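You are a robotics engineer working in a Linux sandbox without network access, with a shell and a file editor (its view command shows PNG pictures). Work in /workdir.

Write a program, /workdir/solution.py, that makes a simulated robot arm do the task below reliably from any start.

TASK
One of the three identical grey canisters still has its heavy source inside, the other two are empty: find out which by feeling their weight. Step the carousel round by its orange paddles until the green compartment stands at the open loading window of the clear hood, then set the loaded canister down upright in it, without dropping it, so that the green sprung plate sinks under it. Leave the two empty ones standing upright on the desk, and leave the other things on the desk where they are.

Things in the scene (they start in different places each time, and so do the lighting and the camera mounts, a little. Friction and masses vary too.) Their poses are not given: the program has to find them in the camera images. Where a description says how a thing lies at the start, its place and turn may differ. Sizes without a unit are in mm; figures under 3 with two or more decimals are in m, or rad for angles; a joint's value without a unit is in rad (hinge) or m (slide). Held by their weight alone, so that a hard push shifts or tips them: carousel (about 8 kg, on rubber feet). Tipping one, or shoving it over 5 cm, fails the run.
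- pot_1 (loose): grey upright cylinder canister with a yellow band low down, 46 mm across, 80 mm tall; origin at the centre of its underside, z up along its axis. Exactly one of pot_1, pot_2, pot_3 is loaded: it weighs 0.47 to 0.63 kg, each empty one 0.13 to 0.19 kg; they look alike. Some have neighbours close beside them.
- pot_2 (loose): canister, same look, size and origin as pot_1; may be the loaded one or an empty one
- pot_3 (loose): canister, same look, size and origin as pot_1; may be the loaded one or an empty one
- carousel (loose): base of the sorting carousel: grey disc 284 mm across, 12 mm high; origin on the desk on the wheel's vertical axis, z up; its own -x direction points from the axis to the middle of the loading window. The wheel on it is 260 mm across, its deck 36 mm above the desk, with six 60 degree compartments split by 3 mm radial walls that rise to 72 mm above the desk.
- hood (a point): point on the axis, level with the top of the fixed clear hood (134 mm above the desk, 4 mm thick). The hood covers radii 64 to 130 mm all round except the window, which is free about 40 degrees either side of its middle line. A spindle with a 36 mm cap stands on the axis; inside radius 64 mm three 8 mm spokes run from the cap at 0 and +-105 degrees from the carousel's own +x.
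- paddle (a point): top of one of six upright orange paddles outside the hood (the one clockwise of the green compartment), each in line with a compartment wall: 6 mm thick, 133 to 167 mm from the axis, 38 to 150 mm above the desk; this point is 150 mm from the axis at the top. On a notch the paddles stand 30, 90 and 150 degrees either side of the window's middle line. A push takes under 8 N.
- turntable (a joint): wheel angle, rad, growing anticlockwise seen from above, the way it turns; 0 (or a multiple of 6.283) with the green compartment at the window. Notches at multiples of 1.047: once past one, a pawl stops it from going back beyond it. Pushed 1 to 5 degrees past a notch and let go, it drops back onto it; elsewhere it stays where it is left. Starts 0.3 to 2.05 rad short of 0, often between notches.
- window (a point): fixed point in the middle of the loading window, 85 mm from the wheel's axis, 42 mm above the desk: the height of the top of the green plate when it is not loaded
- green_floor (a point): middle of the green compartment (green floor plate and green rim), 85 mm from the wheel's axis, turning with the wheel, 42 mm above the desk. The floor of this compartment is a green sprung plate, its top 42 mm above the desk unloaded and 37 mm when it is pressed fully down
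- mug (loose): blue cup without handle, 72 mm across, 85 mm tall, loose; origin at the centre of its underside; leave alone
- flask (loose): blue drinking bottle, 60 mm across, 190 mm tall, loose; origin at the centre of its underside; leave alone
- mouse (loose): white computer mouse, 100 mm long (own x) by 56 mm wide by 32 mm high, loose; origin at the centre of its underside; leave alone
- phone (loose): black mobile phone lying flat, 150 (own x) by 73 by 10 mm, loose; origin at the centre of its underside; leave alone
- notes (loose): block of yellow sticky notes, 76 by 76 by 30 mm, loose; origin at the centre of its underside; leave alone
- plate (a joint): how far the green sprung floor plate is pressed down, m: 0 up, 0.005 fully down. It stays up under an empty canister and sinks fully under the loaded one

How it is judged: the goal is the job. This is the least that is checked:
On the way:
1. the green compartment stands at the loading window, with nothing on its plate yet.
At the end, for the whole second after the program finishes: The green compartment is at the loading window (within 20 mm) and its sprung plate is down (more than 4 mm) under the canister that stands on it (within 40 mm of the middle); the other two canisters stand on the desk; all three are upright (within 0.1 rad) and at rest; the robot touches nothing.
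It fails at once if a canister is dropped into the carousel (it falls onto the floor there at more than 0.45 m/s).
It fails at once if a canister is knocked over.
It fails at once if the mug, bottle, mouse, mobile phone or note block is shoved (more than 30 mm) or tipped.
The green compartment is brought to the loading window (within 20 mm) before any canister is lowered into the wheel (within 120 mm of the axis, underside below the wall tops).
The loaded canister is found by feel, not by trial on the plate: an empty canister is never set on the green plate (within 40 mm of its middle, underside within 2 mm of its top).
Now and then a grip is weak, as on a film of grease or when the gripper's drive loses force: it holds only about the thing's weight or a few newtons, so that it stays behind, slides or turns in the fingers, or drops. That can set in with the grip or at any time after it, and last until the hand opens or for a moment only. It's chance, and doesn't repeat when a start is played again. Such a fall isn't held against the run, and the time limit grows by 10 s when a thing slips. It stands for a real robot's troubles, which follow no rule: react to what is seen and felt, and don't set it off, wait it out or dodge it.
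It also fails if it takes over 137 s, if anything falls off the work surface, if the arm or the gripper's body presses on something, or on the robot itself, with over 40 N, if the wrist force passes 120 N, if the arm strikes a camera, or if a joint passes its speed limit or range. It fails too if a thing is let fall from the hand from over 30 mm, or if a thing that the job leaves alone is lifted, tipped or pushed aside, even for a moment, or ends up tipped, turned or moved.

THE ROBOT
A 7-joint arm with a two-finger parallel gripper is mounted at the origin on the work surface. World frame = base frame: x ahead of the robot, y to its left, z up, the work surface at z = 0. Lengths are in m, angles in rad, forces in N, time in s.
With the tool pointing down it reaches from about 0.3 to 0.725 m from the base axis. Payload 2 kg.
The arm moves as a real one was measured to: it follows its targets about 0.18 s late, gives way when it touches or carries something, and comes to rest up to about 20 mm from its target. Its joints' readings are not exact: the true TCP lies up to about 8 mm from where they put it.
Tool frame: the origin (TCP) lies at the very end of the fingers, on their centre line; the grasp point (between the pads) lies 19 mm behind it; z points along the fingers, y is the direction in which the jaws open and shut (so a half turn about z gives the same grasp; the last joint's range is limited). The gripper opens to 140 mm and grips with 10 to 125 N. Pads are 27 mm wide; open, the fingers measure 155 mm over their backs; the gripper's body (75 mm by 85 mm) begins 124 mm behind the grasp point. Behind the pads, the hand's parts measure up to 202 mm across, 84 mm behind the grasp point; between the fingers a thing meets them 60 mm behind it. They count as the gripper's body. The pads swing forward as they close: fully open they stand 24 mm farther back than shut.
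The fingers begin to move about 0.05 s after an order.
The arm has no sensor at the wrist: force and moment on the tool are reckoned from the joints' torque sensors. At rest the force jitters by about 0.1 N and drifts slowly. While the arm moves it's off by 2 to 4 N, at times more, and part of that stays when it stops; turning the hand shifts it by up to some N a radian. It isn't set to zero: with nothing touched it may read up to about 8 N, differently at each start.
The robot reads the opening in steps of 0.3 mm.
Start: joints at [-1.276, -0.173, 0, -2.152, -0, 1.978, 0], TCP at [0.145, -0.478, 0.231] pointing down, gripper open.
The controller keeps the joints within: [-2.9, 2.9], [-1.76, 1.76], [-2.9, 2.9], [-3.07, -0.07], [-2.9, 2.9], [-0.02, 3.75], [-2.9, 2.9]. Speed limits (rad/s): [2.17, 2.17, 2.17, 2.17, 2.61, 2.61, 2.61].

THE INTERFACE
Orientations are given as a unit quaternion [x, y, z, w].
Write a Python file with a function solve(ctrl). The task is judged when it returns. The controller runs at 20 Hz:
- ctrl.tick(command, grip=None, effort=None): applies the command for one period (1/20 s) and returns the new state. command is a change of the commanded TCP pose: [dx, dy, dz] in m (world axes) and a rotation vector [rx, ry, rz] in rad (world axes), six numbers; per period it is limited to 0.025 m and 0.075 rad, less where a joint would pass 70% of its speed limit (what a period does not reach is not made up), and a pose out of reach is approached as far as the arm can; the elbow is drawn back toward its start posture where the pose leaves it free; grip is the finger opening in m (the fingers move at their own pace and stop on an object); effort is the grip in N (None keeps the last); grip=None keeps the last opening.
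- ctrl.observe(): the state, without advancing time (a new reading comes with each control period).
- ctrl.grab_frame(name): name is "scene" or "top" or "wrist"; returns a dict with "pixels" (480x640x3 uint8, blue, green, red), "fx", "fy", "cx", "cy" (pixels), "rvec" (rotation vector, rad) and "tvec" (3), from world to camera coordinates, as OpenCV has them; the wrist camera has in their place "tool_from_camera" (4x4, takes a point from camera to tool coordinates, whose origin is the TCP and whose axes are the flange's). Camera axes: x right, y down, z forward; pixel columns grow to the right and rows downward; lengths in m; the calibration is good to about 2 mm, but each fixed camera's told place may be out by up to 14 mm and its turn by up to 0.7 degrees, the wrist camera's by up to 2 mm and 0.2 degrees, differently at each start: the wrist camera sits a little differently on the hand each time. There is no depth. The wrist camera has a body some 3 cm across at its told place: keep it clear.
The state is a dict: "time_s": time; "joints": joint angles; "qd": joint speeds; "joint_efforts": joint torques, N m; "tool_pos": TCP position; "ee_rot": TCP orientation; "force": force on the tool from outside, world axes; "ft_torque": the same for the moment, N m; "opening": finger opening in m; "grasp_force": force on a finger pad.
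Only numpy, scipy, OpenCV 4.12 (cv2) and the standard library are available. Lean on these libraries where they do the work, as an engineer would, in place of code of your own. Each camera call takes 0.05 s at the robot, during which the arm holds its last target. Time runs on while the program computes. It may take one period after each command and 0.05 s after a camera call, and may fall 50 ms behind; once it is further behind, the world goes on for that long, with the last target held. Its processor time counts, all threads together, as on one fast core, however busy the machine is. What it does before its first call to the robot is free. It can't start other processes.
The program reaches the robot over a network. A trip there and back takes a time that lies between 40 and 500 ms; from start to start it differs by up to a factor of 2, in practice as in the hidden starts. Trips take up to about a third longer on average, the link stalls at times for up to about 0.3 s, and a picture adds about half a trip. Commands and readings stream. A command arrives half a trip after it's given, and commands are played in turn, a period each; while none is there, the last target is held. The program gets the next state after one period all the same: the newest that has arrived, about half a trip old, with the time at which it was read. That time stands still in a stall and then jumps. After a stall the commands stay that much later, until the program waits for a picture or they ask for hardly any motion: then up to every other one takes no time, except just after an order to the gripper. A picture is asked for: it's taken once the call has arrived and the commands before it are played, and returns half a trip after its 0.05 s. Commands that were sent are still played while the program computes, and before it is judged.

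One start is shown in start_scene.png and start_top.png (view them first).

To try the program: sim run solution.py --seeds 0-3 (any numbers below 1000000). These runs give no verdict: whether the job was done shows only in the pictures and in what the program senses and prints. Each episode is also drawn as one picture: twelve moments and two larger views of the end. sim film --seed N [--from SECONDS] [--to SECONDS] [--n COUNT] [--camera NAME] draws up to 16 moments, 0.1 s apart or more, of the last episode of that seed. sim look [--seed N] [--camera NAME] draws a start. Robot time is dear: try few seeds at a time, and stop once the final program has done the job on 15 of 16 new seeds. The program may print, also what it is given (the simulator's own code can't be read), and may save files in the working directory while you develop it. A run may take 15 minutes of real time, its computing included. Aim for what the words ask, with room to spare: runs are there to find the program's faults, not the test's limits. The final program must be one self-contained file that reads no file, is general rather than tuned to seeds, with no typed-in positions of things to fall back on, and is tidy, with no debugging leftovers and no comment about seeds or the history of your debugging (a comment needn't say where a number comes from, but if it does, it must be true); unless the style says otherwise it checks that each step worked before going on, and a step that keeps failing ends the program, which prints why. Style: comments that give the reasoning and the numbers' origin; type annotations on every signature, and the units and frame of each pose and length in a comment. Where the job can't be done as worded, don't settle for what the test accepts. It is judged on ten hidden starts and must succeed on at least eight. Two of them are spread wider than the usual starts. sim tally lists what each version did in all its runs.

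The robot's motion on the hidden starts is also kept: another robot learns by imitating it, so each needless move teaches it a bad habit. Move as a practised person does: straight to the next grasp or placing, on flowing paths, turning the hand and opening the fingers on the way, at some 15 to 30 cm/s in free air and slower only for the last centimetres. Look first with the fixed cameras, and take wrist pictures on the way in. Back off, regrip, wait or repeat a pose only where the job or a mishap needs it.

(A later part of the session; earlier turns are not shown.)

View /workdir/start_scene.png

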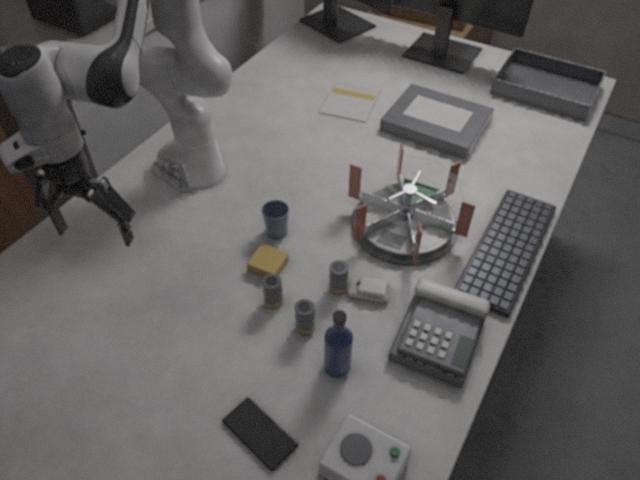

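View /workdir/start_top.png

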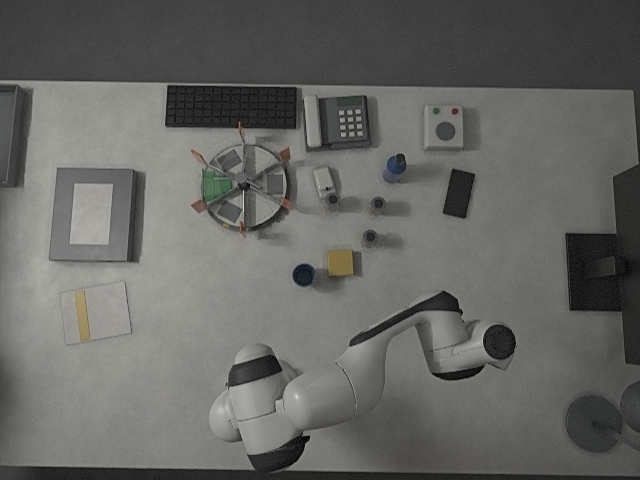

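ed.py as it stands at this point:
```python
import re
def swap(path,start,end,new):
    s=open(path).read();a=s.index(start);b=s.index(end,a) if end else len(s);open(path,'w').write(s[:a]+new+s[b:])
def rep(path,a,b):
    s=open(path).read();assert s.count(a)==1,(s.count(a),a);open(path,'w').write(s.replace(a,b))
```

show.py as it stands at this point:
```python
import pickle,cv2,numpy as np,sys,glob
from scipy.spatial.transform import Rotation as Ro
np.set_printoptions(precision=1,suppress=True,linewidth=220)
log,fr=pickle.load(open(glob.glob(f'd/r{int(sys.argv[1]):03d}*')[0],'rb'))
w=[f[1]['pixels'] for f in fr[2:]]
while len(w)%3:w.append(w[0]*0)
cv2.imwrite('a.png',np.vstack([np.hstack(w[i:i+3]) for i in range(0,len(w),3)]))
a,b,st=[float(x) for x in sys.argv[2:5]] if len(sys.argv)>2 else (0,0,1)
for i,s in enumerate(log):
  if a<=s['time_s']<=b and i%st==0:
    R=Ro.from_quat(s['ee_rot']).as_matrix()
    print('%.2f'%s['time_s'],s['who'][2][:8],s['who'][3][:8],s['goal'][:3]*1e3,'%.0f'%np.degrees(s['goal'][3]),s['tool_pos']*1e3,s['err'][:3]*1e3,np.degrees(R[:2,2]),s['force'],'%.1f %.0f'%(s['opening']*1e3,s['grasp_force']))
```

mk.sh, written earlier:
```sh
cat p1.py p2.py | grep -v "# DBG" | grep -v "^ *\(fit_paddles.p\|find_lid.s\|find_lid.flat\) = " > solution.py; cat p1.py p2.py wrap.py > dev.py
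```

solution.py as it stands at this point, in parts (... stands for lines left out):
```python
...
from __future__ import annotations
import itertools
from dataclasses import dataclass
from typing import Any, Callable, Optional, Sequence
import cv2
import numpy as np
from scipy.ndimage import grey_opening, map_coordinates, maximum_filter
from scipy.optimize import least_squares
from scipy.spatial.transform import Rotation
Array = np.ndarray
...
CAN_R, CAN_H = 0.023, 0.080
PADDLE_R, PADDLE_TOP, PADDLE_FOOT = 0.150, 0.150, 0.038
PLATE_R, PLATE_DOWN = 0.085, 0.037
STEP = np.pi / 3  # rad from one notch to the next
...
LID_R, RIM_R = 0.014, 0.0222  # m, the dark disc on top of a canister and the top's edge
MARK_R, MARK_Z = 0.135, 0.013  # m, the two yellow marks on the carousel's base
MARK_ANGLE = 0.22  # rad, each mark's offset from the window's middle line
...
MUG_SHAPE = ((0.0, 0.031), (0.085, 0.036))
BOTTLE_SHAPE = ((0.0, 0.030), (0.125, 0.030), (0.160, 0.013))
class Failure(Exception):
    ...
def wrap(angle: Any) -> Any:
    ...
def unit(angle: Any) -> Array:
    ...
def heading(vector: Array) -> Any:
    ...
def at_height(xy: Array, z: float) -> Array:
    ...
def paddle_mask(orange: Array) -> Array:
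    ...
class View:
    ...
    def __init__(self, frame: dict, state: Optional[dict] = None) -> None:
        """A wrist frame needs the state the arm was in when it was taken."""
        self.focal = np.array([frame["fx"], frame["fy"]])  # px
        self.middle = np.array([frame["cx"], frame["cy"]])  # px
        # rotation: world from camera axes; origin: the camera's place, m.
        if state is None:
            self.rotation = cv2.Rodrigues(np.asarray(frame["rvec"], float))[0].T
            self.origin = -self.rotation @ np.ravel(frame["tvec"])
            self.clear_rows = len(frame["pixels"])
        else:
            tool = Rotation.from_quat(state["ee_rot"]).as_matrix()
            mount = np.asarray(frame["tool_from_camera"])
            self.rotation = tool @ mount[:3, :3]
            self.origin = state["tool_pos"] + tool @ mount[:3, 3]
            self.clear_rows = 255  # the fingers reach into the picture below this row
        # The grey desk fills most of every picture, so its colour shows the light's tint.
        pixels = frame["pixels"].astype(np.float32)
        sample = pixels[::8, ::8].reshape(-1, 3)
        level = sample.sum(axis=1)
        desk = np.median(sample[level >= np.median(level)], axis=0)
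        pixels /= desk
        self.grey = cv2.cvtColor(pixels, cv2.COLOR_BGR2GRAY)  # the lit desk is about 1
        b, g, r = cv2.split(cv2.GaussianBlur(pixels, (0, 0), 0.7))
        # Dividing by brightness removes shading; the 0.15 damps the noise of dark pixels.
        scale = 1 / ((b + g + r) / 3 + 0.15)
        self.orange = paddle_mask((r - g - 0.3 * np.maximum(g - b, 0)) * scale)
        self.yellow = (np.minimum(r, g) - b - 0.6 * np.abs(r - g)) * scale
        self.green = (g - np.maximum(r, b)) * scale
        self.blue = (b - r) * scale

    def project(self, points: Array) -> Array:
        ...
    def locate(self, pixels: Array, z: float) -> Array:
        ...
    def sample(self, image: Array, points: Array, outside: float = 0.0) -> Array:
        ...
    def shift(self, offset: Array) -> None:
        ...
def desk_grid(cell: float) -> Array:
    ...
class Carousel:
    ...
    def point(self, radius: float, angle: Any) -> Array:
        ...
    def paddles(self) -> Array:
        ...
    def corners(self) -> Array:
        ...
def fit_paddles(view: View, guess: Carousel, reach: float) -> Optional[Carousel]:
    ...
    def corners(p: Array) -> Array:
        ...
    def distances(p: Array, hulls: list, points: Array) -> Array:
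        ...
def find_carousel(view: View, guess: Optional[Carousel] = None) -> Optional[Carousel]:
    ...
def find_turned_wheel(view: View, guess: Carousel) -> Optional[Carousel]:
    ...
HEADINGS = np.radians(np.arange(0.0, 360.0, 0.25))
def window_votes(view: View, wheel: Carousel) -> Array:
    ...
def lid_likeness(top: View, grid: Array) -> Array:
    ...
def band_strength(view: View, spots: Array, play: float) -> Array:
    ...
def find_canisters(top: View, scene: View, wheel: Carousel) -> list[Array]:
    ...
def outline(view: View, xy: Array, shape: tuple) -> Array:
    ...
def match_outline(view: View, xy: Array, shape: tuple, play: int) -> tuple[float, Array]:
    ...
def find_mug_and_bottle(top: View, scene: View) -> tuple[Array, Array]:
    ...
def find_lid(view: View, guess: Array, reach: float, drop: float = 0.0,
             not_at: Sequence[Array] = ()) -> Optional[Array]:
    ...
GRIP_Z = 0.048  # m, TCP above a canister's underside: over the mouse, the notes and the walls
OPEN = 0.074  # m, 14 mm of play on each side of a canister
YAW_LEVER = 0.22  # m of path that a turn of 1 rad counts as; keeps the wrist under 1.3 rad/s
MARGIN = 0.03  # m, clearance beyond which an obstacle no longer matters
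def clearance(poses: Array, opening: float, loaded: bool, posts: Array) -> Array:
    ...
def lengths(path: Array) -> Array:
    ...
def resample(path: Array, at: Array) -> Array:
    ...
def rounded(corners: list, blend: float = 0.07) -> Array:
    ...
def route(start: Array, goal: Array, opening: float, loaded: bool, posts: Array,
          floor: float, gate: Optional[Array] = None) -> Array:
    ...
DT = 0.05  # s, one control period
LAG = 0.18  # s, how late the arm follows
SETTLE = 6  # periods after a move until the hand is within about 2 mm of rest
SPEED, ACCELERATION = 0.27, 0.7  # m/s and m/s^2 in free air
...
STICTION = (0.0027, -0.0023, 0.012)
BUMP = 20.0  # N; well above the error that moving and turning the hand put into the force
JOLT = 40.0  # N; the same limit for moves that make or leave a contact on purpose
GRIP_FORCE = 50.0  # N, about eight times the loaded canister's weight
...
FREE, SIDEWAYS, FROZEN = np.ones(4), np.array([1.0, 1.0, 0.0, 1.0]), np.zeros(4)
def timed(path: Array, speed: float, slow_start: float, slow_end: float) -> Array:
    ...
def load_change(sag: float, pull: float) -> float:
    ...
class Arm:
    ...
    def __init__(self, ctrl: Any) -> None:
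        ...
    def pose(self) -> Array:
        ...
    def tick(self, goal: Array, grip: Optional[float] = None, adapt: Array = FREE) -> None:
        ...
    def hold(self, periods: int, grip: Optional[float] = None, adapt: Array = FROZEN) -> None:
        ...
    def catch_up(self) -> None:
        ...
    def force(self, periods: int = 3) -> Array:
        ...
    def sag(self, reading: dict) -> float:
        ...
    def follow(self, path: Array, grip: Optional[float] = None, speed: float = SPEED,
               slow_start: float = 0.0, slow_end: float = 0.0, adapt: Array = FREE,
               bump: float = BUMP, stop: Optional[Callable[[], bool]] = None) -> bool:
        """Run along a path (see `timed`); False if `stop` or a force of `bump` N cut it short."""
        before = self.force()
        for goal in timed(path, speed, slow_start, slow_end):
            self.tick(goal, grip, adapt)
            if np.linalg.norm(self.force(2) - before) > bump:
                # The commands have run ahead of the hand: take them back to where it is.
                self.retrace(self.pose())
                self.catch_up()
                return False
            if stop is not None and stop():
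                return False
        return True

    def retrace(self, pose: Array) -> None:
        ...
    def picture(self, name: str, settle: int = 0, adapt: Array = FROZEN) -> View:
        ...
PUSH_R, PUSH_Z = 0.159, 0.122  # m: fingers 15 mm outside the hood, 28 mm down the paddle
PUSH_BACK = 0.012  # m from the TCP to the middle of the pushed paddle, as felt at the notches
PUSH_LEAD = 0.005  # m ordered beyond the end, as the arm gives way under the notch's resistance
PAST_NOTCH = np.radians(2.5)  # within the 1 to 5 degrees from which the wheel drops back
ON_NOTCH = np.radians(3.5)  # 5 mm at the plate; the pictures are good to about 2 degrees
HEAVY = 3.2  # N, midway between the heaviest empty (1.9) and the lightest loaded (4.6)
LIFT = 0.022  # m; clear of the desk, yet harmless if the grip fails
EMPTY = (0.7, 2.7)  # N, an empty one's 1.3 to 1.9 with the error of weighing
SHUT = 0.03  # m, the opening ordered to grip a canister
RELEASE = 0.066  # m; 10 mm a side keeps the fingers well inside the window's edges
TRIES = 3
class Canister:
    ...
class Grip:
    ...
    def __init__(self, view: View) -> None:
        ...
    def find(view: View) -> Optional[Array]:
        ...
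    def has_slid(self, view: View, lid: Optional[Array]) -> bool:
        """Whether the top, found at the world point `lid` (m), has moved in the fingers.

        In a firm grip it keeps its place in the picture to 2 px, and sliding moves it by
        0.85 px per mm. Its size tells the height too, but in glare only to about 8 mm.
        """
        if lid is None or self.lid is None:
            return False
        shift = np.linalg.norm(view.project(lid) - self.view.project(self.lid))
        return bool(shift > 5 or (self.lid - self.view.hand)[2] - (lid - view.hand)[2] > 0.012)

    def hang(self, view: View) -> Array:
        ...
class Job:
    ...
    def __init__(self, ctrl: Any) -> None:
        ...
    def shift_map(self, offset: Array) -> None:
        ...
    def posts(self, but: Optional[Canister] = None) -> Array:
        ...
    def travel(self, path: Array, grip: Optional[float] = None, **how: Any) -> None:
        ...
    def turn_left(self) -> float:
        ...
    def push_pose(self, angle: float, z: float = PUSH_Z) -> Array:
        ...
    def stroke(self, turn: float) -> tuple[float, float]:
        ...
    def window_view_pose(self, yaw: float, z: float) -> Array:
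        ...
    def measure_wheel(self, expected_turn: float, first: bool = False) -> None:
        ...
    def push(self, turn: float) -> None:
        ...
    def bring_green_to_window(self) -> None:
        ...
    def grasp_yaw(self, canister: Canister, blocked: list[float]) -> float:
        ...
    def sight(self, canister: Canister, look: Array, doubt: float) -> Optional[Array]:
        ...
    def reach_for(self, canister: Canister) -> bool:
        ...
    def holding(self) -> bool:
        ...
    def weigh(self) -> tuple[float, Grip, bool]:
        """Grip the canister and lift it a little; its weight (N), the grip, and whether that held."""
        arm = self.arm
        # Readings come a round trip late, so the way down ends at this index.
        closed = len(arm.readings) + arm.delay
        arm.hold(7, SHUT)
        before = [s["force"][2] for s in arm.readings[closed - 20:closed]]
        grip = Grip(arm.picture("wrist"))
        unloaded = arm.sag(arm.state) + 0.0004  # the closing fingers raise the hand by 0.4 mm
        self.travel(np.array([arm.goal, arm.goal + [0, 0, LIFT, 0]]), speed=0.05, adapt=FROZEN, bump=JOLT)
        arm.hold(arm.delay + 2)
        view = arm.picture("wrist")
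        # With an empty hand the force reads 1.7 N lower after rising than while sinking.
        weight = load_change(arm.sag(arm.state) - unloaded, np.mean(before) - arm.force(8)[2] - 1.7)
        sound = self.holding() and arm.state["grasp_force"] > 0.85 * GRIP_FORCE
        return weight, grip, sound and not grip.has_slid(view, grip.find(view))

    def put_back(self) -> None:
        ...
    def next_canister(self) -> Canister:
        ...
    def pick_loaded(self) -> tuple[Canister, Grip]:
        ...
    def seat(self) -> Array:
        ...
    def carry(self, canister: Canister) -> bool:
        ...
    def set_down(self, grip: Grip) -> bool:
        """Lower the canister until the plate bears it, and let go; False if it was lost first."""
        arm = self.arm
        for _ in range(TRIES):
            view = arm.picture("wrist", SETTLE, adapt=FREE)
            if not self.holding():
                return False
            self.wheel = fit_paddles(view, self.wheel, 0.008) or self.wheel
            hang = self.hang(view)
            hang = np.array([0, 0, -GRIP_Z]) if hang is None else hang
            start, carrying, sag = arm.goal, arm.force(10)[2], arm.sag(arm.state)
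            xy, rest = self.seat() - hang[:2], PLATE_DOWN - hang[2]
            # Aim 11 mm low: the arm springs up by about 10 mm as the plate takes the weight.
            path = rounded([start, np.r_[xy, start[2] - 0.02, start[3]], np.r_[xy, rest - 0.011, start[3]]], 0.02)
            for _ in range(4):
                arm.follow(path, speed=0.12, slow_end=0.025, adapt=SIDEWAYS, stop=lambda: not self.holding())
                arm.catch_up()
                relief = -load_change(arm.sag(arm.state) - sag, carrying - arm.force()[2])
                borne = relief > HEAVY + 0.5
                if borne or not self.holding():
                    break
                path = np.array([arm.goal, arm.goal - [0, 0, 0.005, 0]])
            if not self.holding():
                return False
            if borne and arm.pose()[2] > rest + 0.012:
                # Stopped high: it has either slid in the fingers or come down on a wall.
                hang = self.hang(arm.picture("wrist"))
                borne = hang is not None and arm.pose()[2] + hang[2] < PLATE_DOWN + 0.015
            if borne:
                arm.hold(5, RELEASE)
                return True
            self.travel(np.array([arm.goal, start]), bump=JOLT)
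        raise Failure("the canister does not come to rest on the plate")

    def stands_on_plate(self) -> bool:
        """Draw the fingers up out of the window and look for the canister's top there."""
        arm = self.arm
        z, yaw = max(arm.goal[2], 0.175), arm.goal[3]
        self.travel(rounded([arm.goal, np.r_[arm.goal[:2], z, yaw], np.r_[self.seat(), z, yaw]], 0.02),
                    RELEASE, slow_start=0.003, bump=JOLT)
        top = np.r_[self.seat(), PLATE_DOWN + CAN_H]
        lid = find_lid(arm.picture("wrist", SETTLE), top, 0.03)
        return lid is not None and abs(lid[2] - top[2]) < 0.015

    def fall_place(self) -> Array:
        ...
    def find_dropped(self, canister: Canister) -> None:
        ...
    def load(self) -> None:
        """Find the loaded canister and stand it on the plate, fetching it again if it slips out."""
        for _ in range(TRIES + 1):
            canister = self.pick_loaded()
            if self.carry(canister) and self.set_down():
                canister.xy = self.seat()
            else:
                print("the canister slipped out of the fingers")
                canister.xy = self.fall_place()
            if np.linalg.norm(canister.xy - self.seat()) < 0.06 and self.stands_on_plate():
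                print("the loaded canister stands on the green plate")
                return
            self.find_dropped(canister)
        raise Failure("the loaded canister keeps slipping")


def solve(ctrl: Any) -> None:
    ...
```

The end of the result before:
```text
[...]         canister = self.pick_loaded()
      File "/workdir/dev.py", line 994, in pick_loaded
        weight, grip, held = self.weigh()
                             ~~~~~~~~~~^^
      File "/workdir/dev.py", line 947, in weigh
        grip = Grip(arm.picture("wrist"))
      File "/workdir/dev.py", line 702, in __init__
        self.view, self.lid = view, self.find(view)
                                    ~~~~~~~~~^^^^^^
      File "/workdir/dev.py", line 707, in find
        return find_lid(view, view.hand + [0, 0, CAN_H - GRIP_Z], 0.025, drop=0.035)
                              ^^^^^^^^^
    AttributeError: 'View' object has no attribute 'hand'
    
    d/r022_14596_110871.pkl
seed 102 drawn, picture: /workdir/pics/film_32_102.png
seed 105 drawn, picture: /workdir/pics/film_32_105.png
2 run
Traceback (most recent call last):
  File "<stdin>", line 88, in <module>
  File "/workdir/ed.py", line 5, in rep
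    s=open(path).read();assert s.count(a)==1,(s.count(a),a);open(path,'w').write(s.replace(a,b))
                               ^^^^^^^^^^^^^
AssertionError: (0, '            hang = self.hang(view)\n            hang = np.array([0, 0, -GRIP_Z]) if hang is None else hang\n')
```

```bash
cd /workdir && grep -n "self.hang" -A2 p2.py; python3 - <<'E'
from ed import *
P='p2.py'
rep(P,'''            hang = self.hang(view)
''','''            hang = grip.hang(view)
''')
rep(P,'''            hang = np.array([0, 0, -GRIP_Z]) if hang is None else hang
''','')
rep(P,'''                hang = self.hang(arm.picture("wrist"))
                borne = hang is not None and arm.pose()[2] + hang[2] < PLATE_DOWN + 0.015
''','''                view = arm.picture("wrist")
                borne = view.hand[2] + grip.hang(view)[2] < PLATE_DOWN + 0.0175  # halfway up a wall
''')
rep(P,"abs(lid[2] - top[2]) < 0.015","abs(lid[2] - top[2]) < 0.02  # on a wall it would be 35 mm higher")
rep(P,'''            canister = self.pick_loaded()
            if self.carry(canister) and self.set_down():''','''            canister, grip = self.pick_loaded()
            if self.carry(canister) and self.set_down(grip):''')
rep('p1.py','''            self.origin = state["tool_pos"] + tool @ mount[:3, 3]
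''','''            self.hand = np.asarray(state["tool_pos"])  # the TCP's place, m
            self.origin = self.hand + tool @ mount[:3, 3]
''')
print('edited')
E
sh mk.sh; grep -n "self.hang\|slid\b" solution.py; python3 - <<'E'
import pickle,glob,numpy as np,sys
sys.path.insert(0,'.')
import solution as S
np.set_printoptions(precision=4,suppress=True)
for n in ('018','021','012'):
  log,fr=pickle.load(open(glob.glob(f'd/r{n}*')[0],'rb'))
  V=[S.View(f,st) for name,f,st,i in fr if name=='wrist' and abs(st['opening']-0.046)<0.008]
  a=[v for v in V if v.hand[2]<0.1][-1]; b=[v for v in V if v.hand[2]>0.1][0]
  g=S.Grip(a); print(n,g.has_slid(b,g.find(b)),g.hang(b))
E
```

```text
607:            hang = self.hang(view)
608-            print("  over", hang, self.seat() - arm.goal[:2], np.degrees(self.turn_left()), arm.state["grasp_force"])  # DBG
609-            hang = np.array([0, 0, -GRIP_Z]) if hang is None else hang
--
627:                hang = self.hang(arm.picture("wrist"))
628-                borne = hang is not None and arm.pose()[2] + hang[2] < PLATE_DOWN + 0.015
629-            if borne:
edited
703:    def has_slid(self, view: View, lid: Optional[Array]) -> bool:
717:        if self.has_slid(view, lid):
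945:        return weight, grip, sound and not grip.has_slid(view, grip.find(view))
950:        One that has slid touches down early; the arm is soft enough to give way to that.
1037:                # Stopped high: it has either slid in the fingers or come down on a wall.
018 True [-0.0037 -0.0005 -0.0728]
021 False [ 0.0069  0.0002 -0.0577]
012 False [ 0.0093 -0.0002 -0.0593]
```

```bash
cd /workdir && sim run dev.py --seeds 105
```

```text
seed 105: ran (36.07 s, 0.94 s of it while the program computed)
  peaks (forces smoothed over 0.04 s; joint_speed as a share of its limit): {'wrist_N': 12.33, 'joint_speed': 0.42}
  printed:
      cands [([0.63, -0.19], 1.37), ([0.55, -0.4], 1.35), ([0.52, -0.16], 1.27), ([0.7, -0.27], 0.86), ([0.59, -0.48], 0.77)] [4.129036962985992, 4.432881712913513]
      votes 1.376733983186605 0.6221006156816258 0.9448818897637795
    turn left to the window: 75.9 degrees
      short 0.8532523145252375
      votes 2.7473340202174805 1.3136514546713145 0.8856624319419237
    turn left to the window: -1.9 degrees
      spot [ 0.5091 -0.1885] [ 0.5075 -0.1875  0.089 ] 0.7174374 69.68602037208339 [0.028]
      lift sag 3.7 pull 1.6 (array([ 1.2204, -1.2822]), np.float64(-0.00952246751169683)) 0.048855854168771494 50.280524546906236
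    this canister weighs 2.0 N
      spot [ 0.62   -0.2159] [ 0.6176 -0.2167  0.0857] 0.6499226 45.803352016961846 [0.0301]
      lift sag 12.4 pull 5.3 (array([-0.773 , -0.8184]), np.float64(0.005097223686485242)) 0.04849843539052409 50.467895602721455
    this canister weighs 6.7 N
      over [-0.0011  0.0007 -0.0485] [-0.0009  0.0043] -2.1235248844395986 50.41204546858353
      down 5.837219381270701 4.674777638308126 [ 0.0022  0.0002 -0.0003]
      end [-0.0023  0.0003  0.0086] 0.70182735
    the loaded canister stands on the green plate
    d/r024_16370_88298.pkl
seed 105 drawn, picture: /workdir/pics/film_33_105.png
1 run
```

```bash
cd /workdir && python3 - <<'E'
from ed import *
rep('p2.py',"in glare only to about 8 mm","in glare only to about 10 mm")
rep('p2.py',"(lid - view.hand)[2] > 0.012)","(lid - view.hand)[2] > 0.015)")
E
sh mk.sh && python3 -c "import solution" && awk 'length>115{print FNR}' solution.py; sim run solution.py --seeds 108-111; sim tally | tail -1
```

```text
seed 108: ran (27.93 s, 0.41 s of it while the program computed)
  peaks (forces smoothed over 0.04 s; joint_speed as a share of its limit): {'wrist_N': 12.51, 'joint_speed': 0.39}
  printed:
    turn left to the window: 92.8 degrees
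    turn left to the window: -0.2 degrees
    this canister weighs 5.4 N
    the loaded canister stands on the green plate
seed 109: ran (27.23 s, 0.57 s of it while the program computed)
  peaks (forces smoothed over 0.04 s; joint_speed as a share of its limit): {'wrist_N': 11.95, 'joint_speed': 0.38}
  printed:
    turn left to the window: 59.3 degrees
    turn left to the window: 0.7 degrees
    this canister weighs 6.1 N
    the loaded canister stands on the green plate
seed 110: ran (30.95 s, 0.5 s of it while the program computed)
  peaks (forces smoothed over 0.04 s; joint_speed as a share of its limit): {'wrist_N': 16.48, 'joint_speed': 0.37}
  printed:
    turn left to the window: 91.7 degrees
    turn left to the window: -1.7 degrees
    this canister weighs 2.0 N
    this canister weighs 2.2 N
    Stopped: the hand met something unseen on its way.
seed 111: ran (25.32 s, 0.92 s of it while the program computed)
  peaks (forces smoothed over 0.04 s; joint_speed as a share of its limit): {'wrist_N': 8.29, 'joint_speed': 0.31}
  printed:
    turn left to the window: 38.5 degrees
    turn left to the window: -1.8 degrees
    this canister weighs 6.5 N
    the loaded canister stands on the green plate
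seed 108 drawn, picture: /workdir/pics/film_37_108.png
seed 109 drawn, picture: /workdir/pics/film_37_109.png
seed 110 drawn, picture: /workdir/pics/film_37_110.png
seed 111 drawn, picture: /workdir/pics/film_37_111.png
4 run
version 15, solution.py as it stands: 4 runs, on seeds 108-111; peak wrist force 16 N, highest fall 0 mm, largest shift of a thing to be left alone 0 mm
```

```bash
cd /workdir && sim film --seed 110 --from 27 --to 30.9 --n 16 --camera wrist;  sim film --seed 110 --from 27 --to 30.9 --n 12 --camera scene
```

View /workdir/pics/film_37_110.png

```text
picture: /workdir/pics/part_4_110.png
picture: /workdir/pics/part_5_110.png
```

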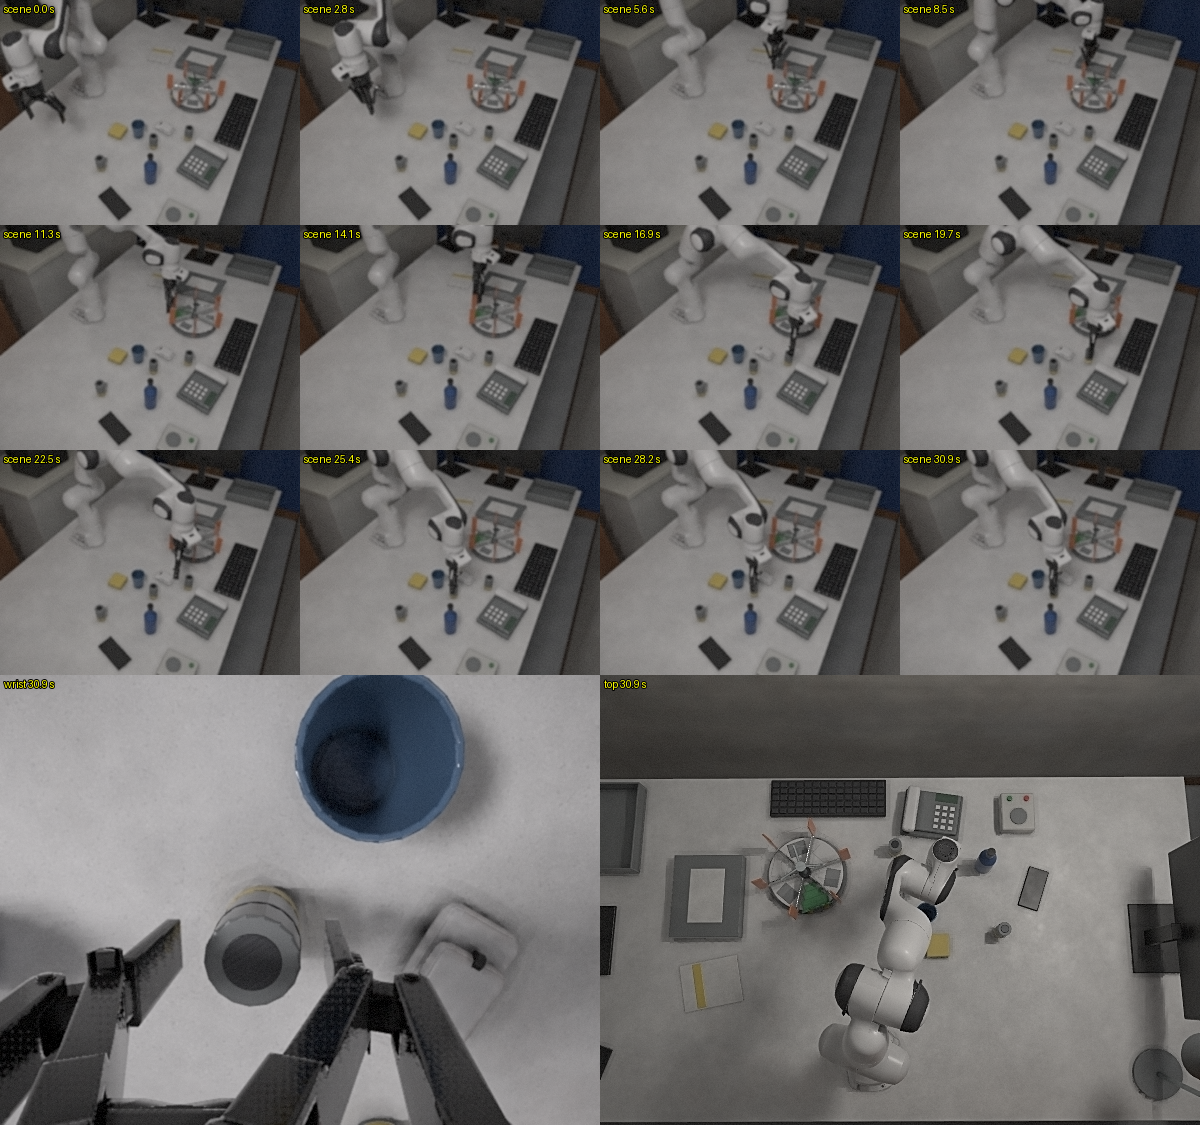

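```bash
cd /workdir && sim run dev.py --seeds 110 && python3 show.py 25 24 33 2
```

```text
seed 110: ran (46.05 s, 0.93 s of it while the program computed)
  peaks (forces smoothed over 0.04 s; joint_speed as a share of its limit): {'wrist_N': 12.75, 'joint_speed': 0.41}
  printed:
      cands [([0.64, -0.09], 1.54), ([0.51, -0.22], 1.49), ([0.35, -0.46], 1.43), ([0.76, 0.1], 0.97), ([0.76, 0.05], 0.95)] [4.214225232601166, 4.527084827423096]
      votes 1.8507121475335906 0.9098873246655441 0.93993993993994
    turn left to the window: 91.6 degrees
      short 1.3145058867482597
      votes 3.244708533657575 1.6093995593017207 0.8287461773700305
    turn left to the window: -1.7 degrees
      spot [ 0.6789 -0.0945] [ 0.6764 -0.0911  0.0828] 0.903442 17.07668356744942 [0.0947]
      lift sag 3.0 pull 3.2 (array([0.0776, 0.0388]), np.float64(2.588925544642906e-05)) 0.050017352726586944 50.33892872550457
    this canister weighs 2.0 N
      spot [ 0.5406 -0.2231] [ 0.5382 -0.2213  0.0805] 0.9067931 17.573084147087375 [0.0353]
      lift sag 3.7 pull 3.1 (array([0.0567, 0.0066]), np.float64(0.00021608577616598346)) 0.05078838307412038 50.11621486955846
    this canister weighs 2.3 N
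      spot [ 0.3809 -0.4523] [ 0.3772 -0.455   0.0849] 0.8722387 0.09752996514217468 [0.1398]
      lift sag 10.3 pull 4.2 (array([-0.0148, -0.054 ]), np.float64(-4.123629675736873e-05)) 0.04559614463228556 50.543170820733394
    this canister weighs 5.5 N
      over [-0.0016 -0.0011 -0.0456] [-0.0011  0.0057] -2.076929351073511 50.48623453124037
      down 6.010991572950273 4.687812882008713 [0.0022 0.0006 0.0001]
      end [ 0.0016 -0.0006 -0.0001] 0.85567594
    the loaded canister stands on the green plate
    d/r025_23063_104354.pkl
seed 110 drawn, picture: /workdir/pics/film_38_110.png
1 run
24.03 reach_fo pick_loa [ 539.  -221.8   98.7] 18 [ 533.  -221.4  110. ] [ 5.8 -1.  -6.2] [-0.6  0.4] [-1.1  4.4  1.5] 74.0 0
24.13 reach_fo pick_loa [ 538.5 -221.4   83.7] 18 [ 533.  -221.3  110. ] [ 5.7 -1.  -6.2] [-0.6  0.4] [-1.4  4.   1.6] 74.0 0
24.23 reach_fo pick_loa [ 538.4 -221.3   69.2] 18 [ 532.9 -221.3  109.9] [ 5.7 -1.  -6.2] [-0.6  0.4] [-1.4  3.8  1.4] 74.0 0
24.33 reach_fo pick_loa [ 538.4 -221.3   58.7] 18 [ 533.2 -221.2  110.4] [ 5.6 -1.  -6.2] [-0.5  0.4] [-1.3  3.4  1.8] 74.0 0
24.43 reach_fo pick_loa [ 538.4 -221.3   52.8] 18 [ 533.8 -220.6  110.9] [ 5.6 -0.9 -6.2] [-0.4  0.4] [-1.5  3.1  1.9] 74.0 0
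24.53 reach_fo pick_loa [ 538.4 -221.3   49.1] 18 [ 534.9 -220.   110. ] [ 5.6 -0.6 -6.2] [-0.3  0.3] [-2.   4.6  2.5] 74.0 0
24.62 reach_fo pick_loa [ 538.4 -221.3   48. ] 18 [ 535.6 -219.6  104.7] [ 5.6 -0.2 -6.2] [-0.   0.2] [-2.8  5.1  3.1] 74.0 0
24.73 reach_fo pick_loa [ 538.4 -221.3   48. ] 18 [ 535.2 -219.1   91.7] [ 5.1  0.2 -6.2] [0.1 0.1] [-3.5  4.3  0.6] 74.0 0
24.83 weigh pick_loa [ 538.4 -221.3   48. ] 18 [ 534.2 -219.    76.7] [ 4.5  0.6 -6.2] [-0.   0.1] [-3.3  6.4  0.9] 74.0 0
24.93 weigh pick_loa [ 538.4 -221.3   48. ] 18 [ 533.3 -219.1   63.5] [ 4.5  0.6 -6.2] [-0.3  0.1] [-3.5  4.2  1.1] 74.0 0
25.03 weigh pick_loa [ 538.4 -221.3   48. ] 18 [ 533.2 -219.4   54.9] [ 4.5  0.6 -6.2] [-0.4  0.1] [-4.5  4.3 -0. ] 74.0 0
25.13 weigh pick_loa [ 538.4 -221.3   48. ] 18 [ 533.3 -219.7   50.8] [ 4.5  0.6 -6.2] [-0.5  0.1] [-3.1  5.1  0.4] 74.0 0
25.90 travel weigh [ 538.4 -221.3   49.3] 18 [ 534.9 -220.7   50.8] [ 4.5  0.6 -6.2] [-0.2  0.1] [-3.9  5.5  2.4] 43.6 50
26.00 travel weigh [ 538.4 -221.3   53.1] 18 [ 534.9 -220.7   50.8] [ 4.5  0.6 -6.2] [-0.2  0.1] [-4.1  5.5  2.3] 43.6 50
26.10 travel weigh [ 538.4 -221.3   58.1] 18 [ 534.9 -220.7   50.8] [ 4.5  0.6 -6.2] [-0.2  0.2] [-4.3  5.7  2.2] 43.6 50
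26.20 travel weigh [ 538.4 -221.3   63.1] 18 [ 534.9 -220.7   50.8] [ 4.5  0.6 -6.2] [-0.2  0.1] [-4.1  5.6  2.4] 43.6 50
26.30 travel weigh [ 538.4 -221.3   67.5] 18 [ 534.9 -220.7   50.8] [ 4.5  0.6 -6.2] [-0.2  0.1] [-4.2  5.7  2.3] 43.6 50
26.39 travel weigh [ 538.4 -221.3   69.7] 18 [ 535.  -220.8   50.8] [ 4.5  0.6 -6.2] [-0.2  0.2] [-4.   5.8  1.5] 43.6 50
26.50 weigh pick_loa [ 538.4 -221.3   70. ] 18 [ 535.  -220.7   51. ] [ 4.5  0.6 -6.2] [-0.2  0.2] [-4.2  5.4 -0.9] 43.6 50
26.60 weigh pick_loa [ 538.4 -221.3   70. ] 18 [ 534.6 -220.3   51.7] [ 4.5  0.6 -6.2] [-0.4  0.3] [-4.1  5.3 -1.5] 43.6 50
26.70 weigh pick_loa [ 538.4 -221.3   70. ] 18 [ 534.9 -220.1   54.3] [ 4.5  0.6 -6.2] [-0.4  0.3] [-3.2  4.  -2.4] 43.6 50
26.80 weigh pick_loa [ 538.4 -221.3   70. ] 18 [ 535.5 -220.1   58.7] [ 4.5  0.6 -6.2] [-0.5  0.4] [-3.1  5.5 -3.8] 43.6 50
26.90 weigh pick_loa [ 538.4 -221.3   70. ] 18 [ 536.  -220.1   63.5] [ 4.5  0.6 -6.2] [-0.4  0.4] [-3.7  4.3 -5. ] 43.6 50
27.74 put_back pick_loa [ 538.4 -221.3   69.5] 18 [ 536.2 -220.    68.6] [ 4.5  0.6 -6.2] [-0.3  0.4] [-2.3  6.1 -4.2] 43.6 50
27.84 put_back pick_loa [ 538.4 -221.3   66.3] 18 [ 536.2 -220.    68.7] [ 4.5  0.6 -6.2] [-0.3  0.4] [-2.3  6.1 -4.1] 43.6 50
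27.93 put_back pick_loa [ 538.4 -221.3   60.6] 18 [ 536.2 -220.    68.7] [ 4.5  0.6 -6.2] [-0.3  0.4] [-2.2  6.2 -4.2] 43.6 50
28.04 put_back pick_loa [ 538.4 -221.3   54.6] 18 [ 536.2 -220.    68.6] [ 4.5  0.6 -6.2] [-0.3  0.4] [-2.2  6.  -4.3] 43.6 50
28.14 put_back pick_loa [ 538.4 -221.3   49.1] 18 [ 536.2 -220.    68.6] [ 4.5  0.6 -6.2] [-0.3  0.4] [-2.2  5.8 -4.2] 43.6 50
28.24 put_back pick_loa [ 538.4 -221.3   46.4] 18 [ 536.2 -220.    68.7] [ 4.5  0.6 -6.2] [-0.3  0.4] [-2.2  5.9 -4.3] 43.6 50
28.34 put_back pick_loa [ 538.4 -221.3   46. ] 18 [ 536.1 -219.9   68.6] [ 4.5  0.6 -6.2] [-0.3  0.5] [-2.   5.8 -3.8] 43.6 50
28.44 put_back pick_loa [ 538.4 -221.3   46. ] 18 [ 535.5 -219.7   67.4] [ 4.5  0.6 -6.2] [-0.3  0.5] [-0.9  6.1 -2.5] 43.6 50
28.54 put_back pick_loa [ 538.4 -221.3   46. ] 18 [ 534.9 -219.6   63.8] [ 4.5  0.6 -6.2] [-0.3  0.5] [-2.8  4.5 -1.3] 43.6 50
28.64 put_back pick_loa [ 538.4 -221.3   46. ] 18 [ 534.5 -219.5   58.2] [ 4.5  0.6 -6.2] [-0.3  0.5] [-3.1  4.6 -1.6] 43.6 50
28.74 travel sight [ 538.4 -221.3   46.4] 18 [ 534.1 -219.4   52.2] [ 4.5  0.6 -6.2] [-0.4  0.5] [-3.4  3.5 -1.7] 43.6 50
28.83 travel sight [ 538.4 -221.3   50.3] 18 [ 535.1 -219.4   50.9] [ 3.4  1.1 -6.2] [-0.3  0.4] [-4.3  3.8  2.5] 43.6 51
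28.94 travel sight [ 538.4 -221.3   60.6] 18 [ 535.2 -219.4   50.9] [ 2.8  1.5 -6.2] [-0.3  0.4] [-4.6  3.6  2.4] 43.6 50
29.04 travel sight [ 538.4 -221.3   78. ] 18 [ 535.1 -219.5   50.7] [ 2.4  1.8 -6.2] [-0.3  0.4] [-3.8  3.5  1.1] 63.9 0
29.14 travel sight [ 537.5 -222.7   99.4] 17 [ 535.1 -219.7   50.7] [ 2.1  1.9 -6.2] [-0.3  0.4] [-3.1  3.5  1.2] 74.0 0
29.24 travel sight [ 534.3 -227.4  118.3] 17 [ 535.1 -219.8   50.7] [ 1.8  2.  -6. ] [-0.2  0.4] [-3.4  3.5  1.2] 74.0 0
29.34 travel sight [ 528.7 -235.6  132.7] 16 [ 535.2 -219.8   50.8] [ 1.5  2.1 -5.9] [-0.2  0.4] [-3.4  3.6  1. ] 74.0 0
29.44 travel sight [ 520.8 -247.2  142.7] 16 [ 536.  -220.2   52.7] [ 1.4  2.1 -5.9] [-0.2  0.4] [-4.4  3.9 -0.7] 74.0 0
29.54 travel sight [ 510.5 -262.3  148.4] 14 [ 537.  -220.5   60.1] [ 1.5  2.1 -6. ] [-0.4  0.5] [-2.7  5.2 -3.7] 74.0 0
29.64 travel sight [ 497.7 -281.   150. ] 13 [ 538.2 -221.2   75.5] [ 1.8  2.  -6. ] [-0.6  0.6] [-3.6  6.9 -1. ] 74.0 0
29.74 travel sight [ 483.1 -302.4  150. ] 11 [ 539.  -223.3   96.7] [ 2.4  2.1 -5.9] [-0.5  0.6] [-2.5  6.3 -2. ] 74.0 0
29.84 travel sight [ 468.3 -324.1  150. ] 10 [ 537.4 -227.9  118.7] [ 3.4  2.5 -5.6] [-0.3  0.6] [-2.9  4.8  0.6] 74.0 0
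29.94 travel sight [ 453.5 -345.8  150. ] 8 [ 532.5 -235.9  136.6] [ 4.9  3.6 -4.3] [-0.1  0.5] [-1.9  8.2 -1.3] 74.0 0
30.04 travel sight [ 438.7 -367.5  150. ] 7 [ 524.3 -248.2  148.2] [ 6.2  4.6 -2.5] [0.1 0.5] [-3.4  6.5 -0.4] 74.0 0
30.14 travel sight [ 424.  -389.2  150. ] 5 [ 513.9 -265.2  154.4] [ 7.1  5.1 -0.7] [0.1 0.4] [-1.2  7.6  0.6] 74.0 0
30.24 travel sight [ 409.2 -410.8  149.4] 3 [ 501.5 -286.6  156.3] [7.8 5.  1.1] [0.1 0.3] [-3.2  6.   1.2] 74.0 0
30.34 travel sight [ 395.9 -430.4  146.1] 2 [ 486.7 -310.2  156. ] [8.7 4.4 2.1] [-0.   0.2] [-1.7  7.6 -1.2] 74.0 0
30.44 travel sight [ 386.5 -444.1  139.6] 1 [ 469.9 -334.1  155.5] [9.5 3.9 2.3] [-0.2  0.1] [-0.9  5.  -0.2] 74.0 0
30.53 travel sight [ 381.8 -451.   130.4] 0 [ 453.5 -355.5  155.3] [10.   3.4  2.3] [-0.3  0.1] [-0.8  6.6 -0.8] 74.0 0
30.64 travel sight [ 380.9 -452.3  122.6] 0 [ 433.6 -379.4  155.3] [10.1  3.4  2.4] [-0.3 -0. ] [-1.2  5.9 -0.1] 74.0 0
30.74 travel sight [ 380.9 -452.3  120.2] 0 [ 414.4 -399.8  154.2] [9.5 3.8 2.9] [-0.5 -0. ] [-2.7  6.  -1. ] 74.0 0
30.84 picture sight [ 380.9 -452.3  120. ] 0 [ 395.9 -419.1  151.2] [8.1 4.5 3.9] [-0.7 -0.1] [-3.6  4.1 -1.1] 74.0 0
30.94 picture sight [ 380.9 -452.3  120. ] 0 [ 381.  -437.2  145.4] [6.3 5.  5.5] [-0.6 -0.3] [-2.9  2.8  0.8] 74.0 0
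31.04 picture sight [ 380.9 -452.3  120. ] 0 [ 370.6 -449.9  137.2] [4.5 4.4 7.3] [-0.7 -0.4] [-2.1  2.7 -0.5] 74.0 0
31.80 reach_fo pick_loa [ 380.8 -452.4  119.6] 0 [ 372.1 -455.7  111.8] [-3.6  0.9 -1.5] [-0.9 -0.2] [-2.9  2.8 -1.7] 74.0 0
31.90 reach_fo pick_loa [ 380.5 -452.9  115.8] 0 [ 372.  -455.8  111.8] [-3.6  0.9 -1.5] [-0.9 -0.2] [-2.9  3.1 -1.8] 74.0 0
32.00 reach_fo pick_loa [ 379.6 -454.   105.7] 0 [ 371.9 -455.8  111.8] [-3.7  0.9 -1.5] [-0.9 -0.2] [-3.2  3.3 -1.7] 74.0 0
32.10 reach_fo pick_loa [ 378.8 -455.    91.3] 0 [ 371.9 -455.8  111.8] [-3.7  0.8 -1.5] [-0.9 -0.2] [-3.2  3.2 -1.5] 74.0 0
32.20 reach_fo pick_loa [ 378.5 -455.5   76.3] 0 [ 372.  -455.8  111.8] [-3.7  0.8 -1.5] [-0.9 -0.2] [-3.4  3.1 -1.6] 74.0 0
32.30 reach_fo pick_loa [ 378.5 -455.5   63.2] 0 [ 372.3 -455.5  111.8] [-3.7  0.8 -1.5] [-0.9 -0.2] [-3.6  2.9 -1.1] 74.0 0
32.40 reach_fo pick_loa [ 378.5 -455.5   55.4] 0 [ 374.2 -454.1  111.8] [-3.6  0.9 -1.5] [-0.8 -0.1] [-3.7  2.7 -1.3] 74.0 0
32.50 reach_fo pick_loa [ 378.5 -455.5   50.7] 0 [ 376.8 -453.2  110.7] [-3.6  1.2 -1.5] [-0.7 -0.2] [-1.9  3.2 -0.5] 74.0 0
32.60 reach_fo pick_loa [ 378.5 -455.5   48.3] 0 [ 379.2 -454.4  105.7] [-3.3  1.4 -1.5] [-0.5 -0.3] [-1.2  5.1  1.7] 74.0 0
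32.70 reach_fo pick_loa [ 378.5 -455.5   48. ] 0 [ 380.6 -456.6   94.7] [-2.7  1.2 -1.5] [-0.5 -0.4] [-2.5  4.2  0.5] 74.0 0
32.80 reach_fo pick_loa [ 378.5 -455.5   48. ] 0 [ 380.6 -458.    79.5] [-2.1  0.6 -1.5] [-0.5 -0.4] [-3.3  4.9 -0.6] 74.0 0
32.90 weigh pick_loa [ 378.5 -455.5   48. ] 0 [ 380.  -458.2   64.3] [-2.   0.2 -1.5] [-0.7 -0.3] [-2.6  4.2  0.5] 74.0 0
33.00 weigh pick_loa [ 378.5 -455.5   48. ] 0 [ 379.6 -458.3   53.2] [-2.   0.2 -1.5] [-0.9 -0.2] [-1.6  3.2 -0.6] 74.0 0
```

View /workdir/pics/part_4_110.png

View /workdir/pics/part_5_110.png

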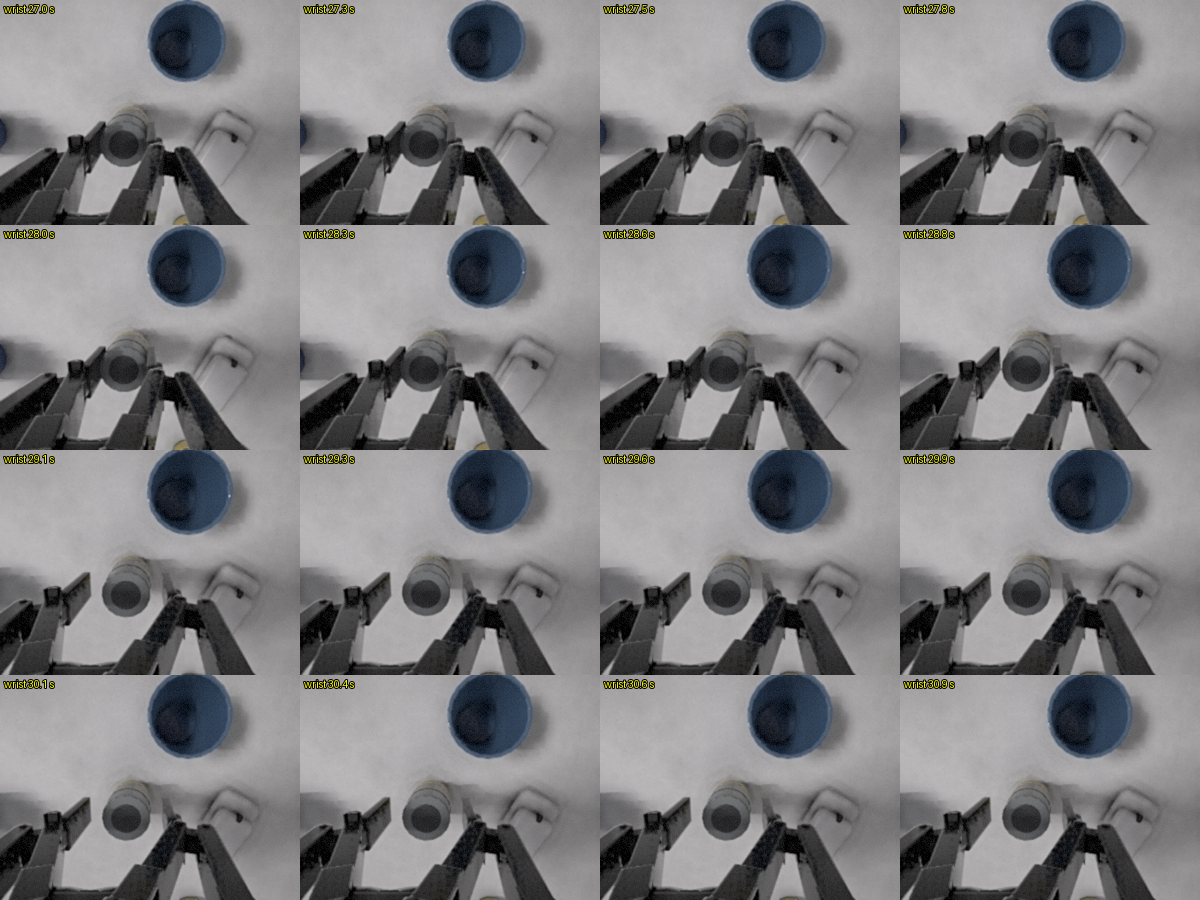

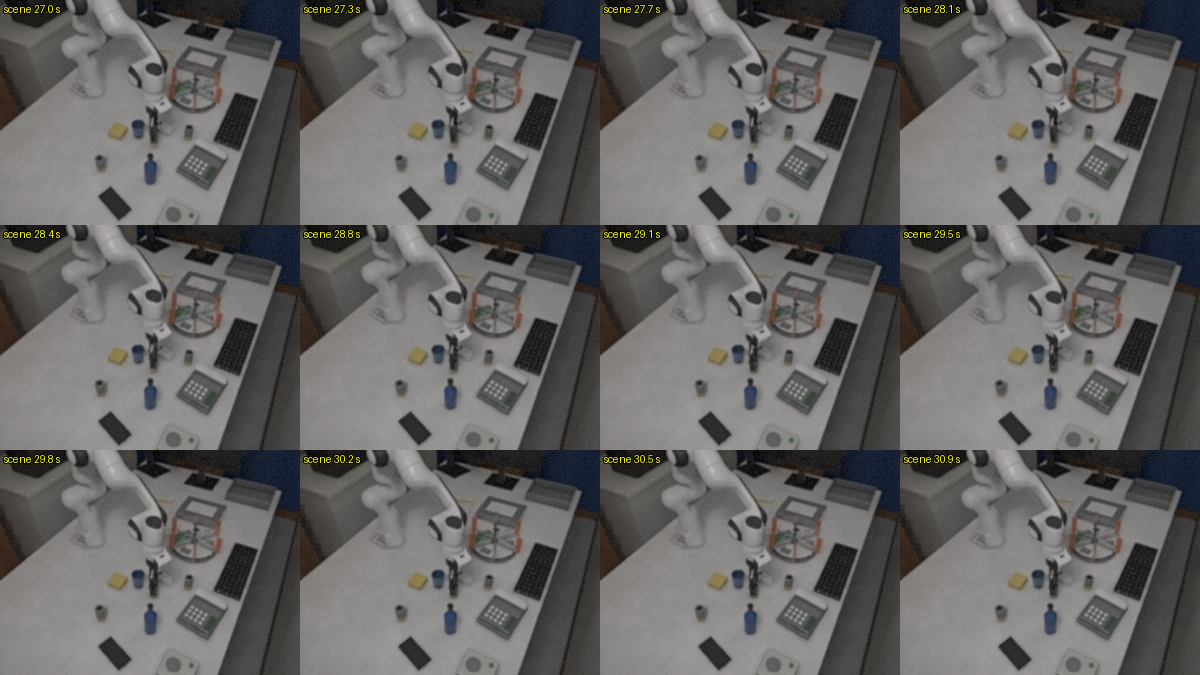

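```bash
cd /workdir && python3 - <<'E'
from ed import *
P='p2.py'
rep(P,'''        before = self.force()
        for goal in timed(path, speed, slow_start, slow_end):
            self.tick(goal, grip, adapt)
            if np.linalg.norm(self.force(2) - before) > bump:
''','''        usual = np.median([s["force"] for s in self.readings[-40:]], axis=0)
        for goal in timed(path, speed, slow_start, slow_end):
            self.tick(goal, grip, adapt)
            # An obstacle keeps pushing, unlike the late news of a touch-down in the last move.
            # A stall repeats one reading, so three different ones must show the force.
            recent = {s["time_s"]: np.linalg.norm(s["force"] - usual) for s in self.readings[-3:]}
            if len(recent) == 3 and min(recent.values()) > bump:
''')
print("ok")
E
sh mk.sh; python3 - <<'E'
import pickle,glob,numpy as np
for p in sorted(glob.glob('d/r0*'))[4:]:
  log,fr=pickle.load(open(p,'rb'))
  F=np.array([s['force'] for s in log]);new=old=0;who=None;spike=0
  for i,s in enumerate(log):
    if s['who'][1]!='follow' or i<3: who=None;continue
    if who!=s['who']: who=s['who'];u=np.median(F[max(0,i-40):i],axis=0);b=F[i-3:i].mean(0)
    new=max(new,np.linalg.norm(F[i-2:i+1]-u,axis=1).min());old=max(old,np.linalg.norm(F[i-1:i+1].mean(0)-b));spike=max(spike,np.linalg.norm(F[i]-u))
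  print(p[2:6],'old %.1f new %.1f spike %.1f'%(old,new,spike),type(log[0]['force']))
E
```

```text
ok
r006 old 5.3 new 4.6 spike 5.8 <class 'numpy.ndarray'>
r007 old 5.9 new 3.7 spike 5.2 <class 'numpy.ndarray'>
r008 old 14.8 new 11.2 spike 11.9 <class 'numpy.ndarray'>
r009 old 10.9 new 9.7 spike 10.0 <class 'numpy.ndarray'>
r010 old 9.2 new 9.6 spike 14.3 <class 'numpy.ndarray'>
r011 old 15.1 new 11.3 spike 13.0 <class 'numpy.ndarray'>
r012 old 17.1 new 12.8 spike 17.6 <class 'numpy.ndarray'>
r013 old 6.7 new 8.6 spike 11.3 <class 'numpy.ndarray'>
r014 old 11.6 new 13.4 spike 16.2 <class 'numpy.ndarray'>
r015 old 14.1 new 13.0 spike 14.0 <class 'numpy.ndarray'>
r016 old 11.9 new 11.1 spike 23.8 <class 'numpy.ndarray'>
r017 old 10.2 new 7.8 spike 13.4 <class 'numpy.ndarray'>
r018 old 9.5 new 8.5 spike 9.5 <class 'numpy.ndarray'>
r019 old 11.0 new 12.2 spike 15.6 <class 'numpy.ndarray'>
r020 old 9.7 new 8.7 spike 10.1 <class 'numpy.ndarray'>
r021 old 12.0 new 10.2 spike 14.7 <class 'numpy.ndarray'>
r022 old 7.4 new 5.2 spike 6.0 <class 'numpy.ndarray'>
r023 old 12.2 new 12.0 spike 13.2 <class 'numpy.ndarray'>
r024 old 13.3 new 10.0 spike 15.0 <class 'numpy.ndarray'>
r025 old 14.4 new 16.0 spike 17.6 <class 'numpy.ndarray'>
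```

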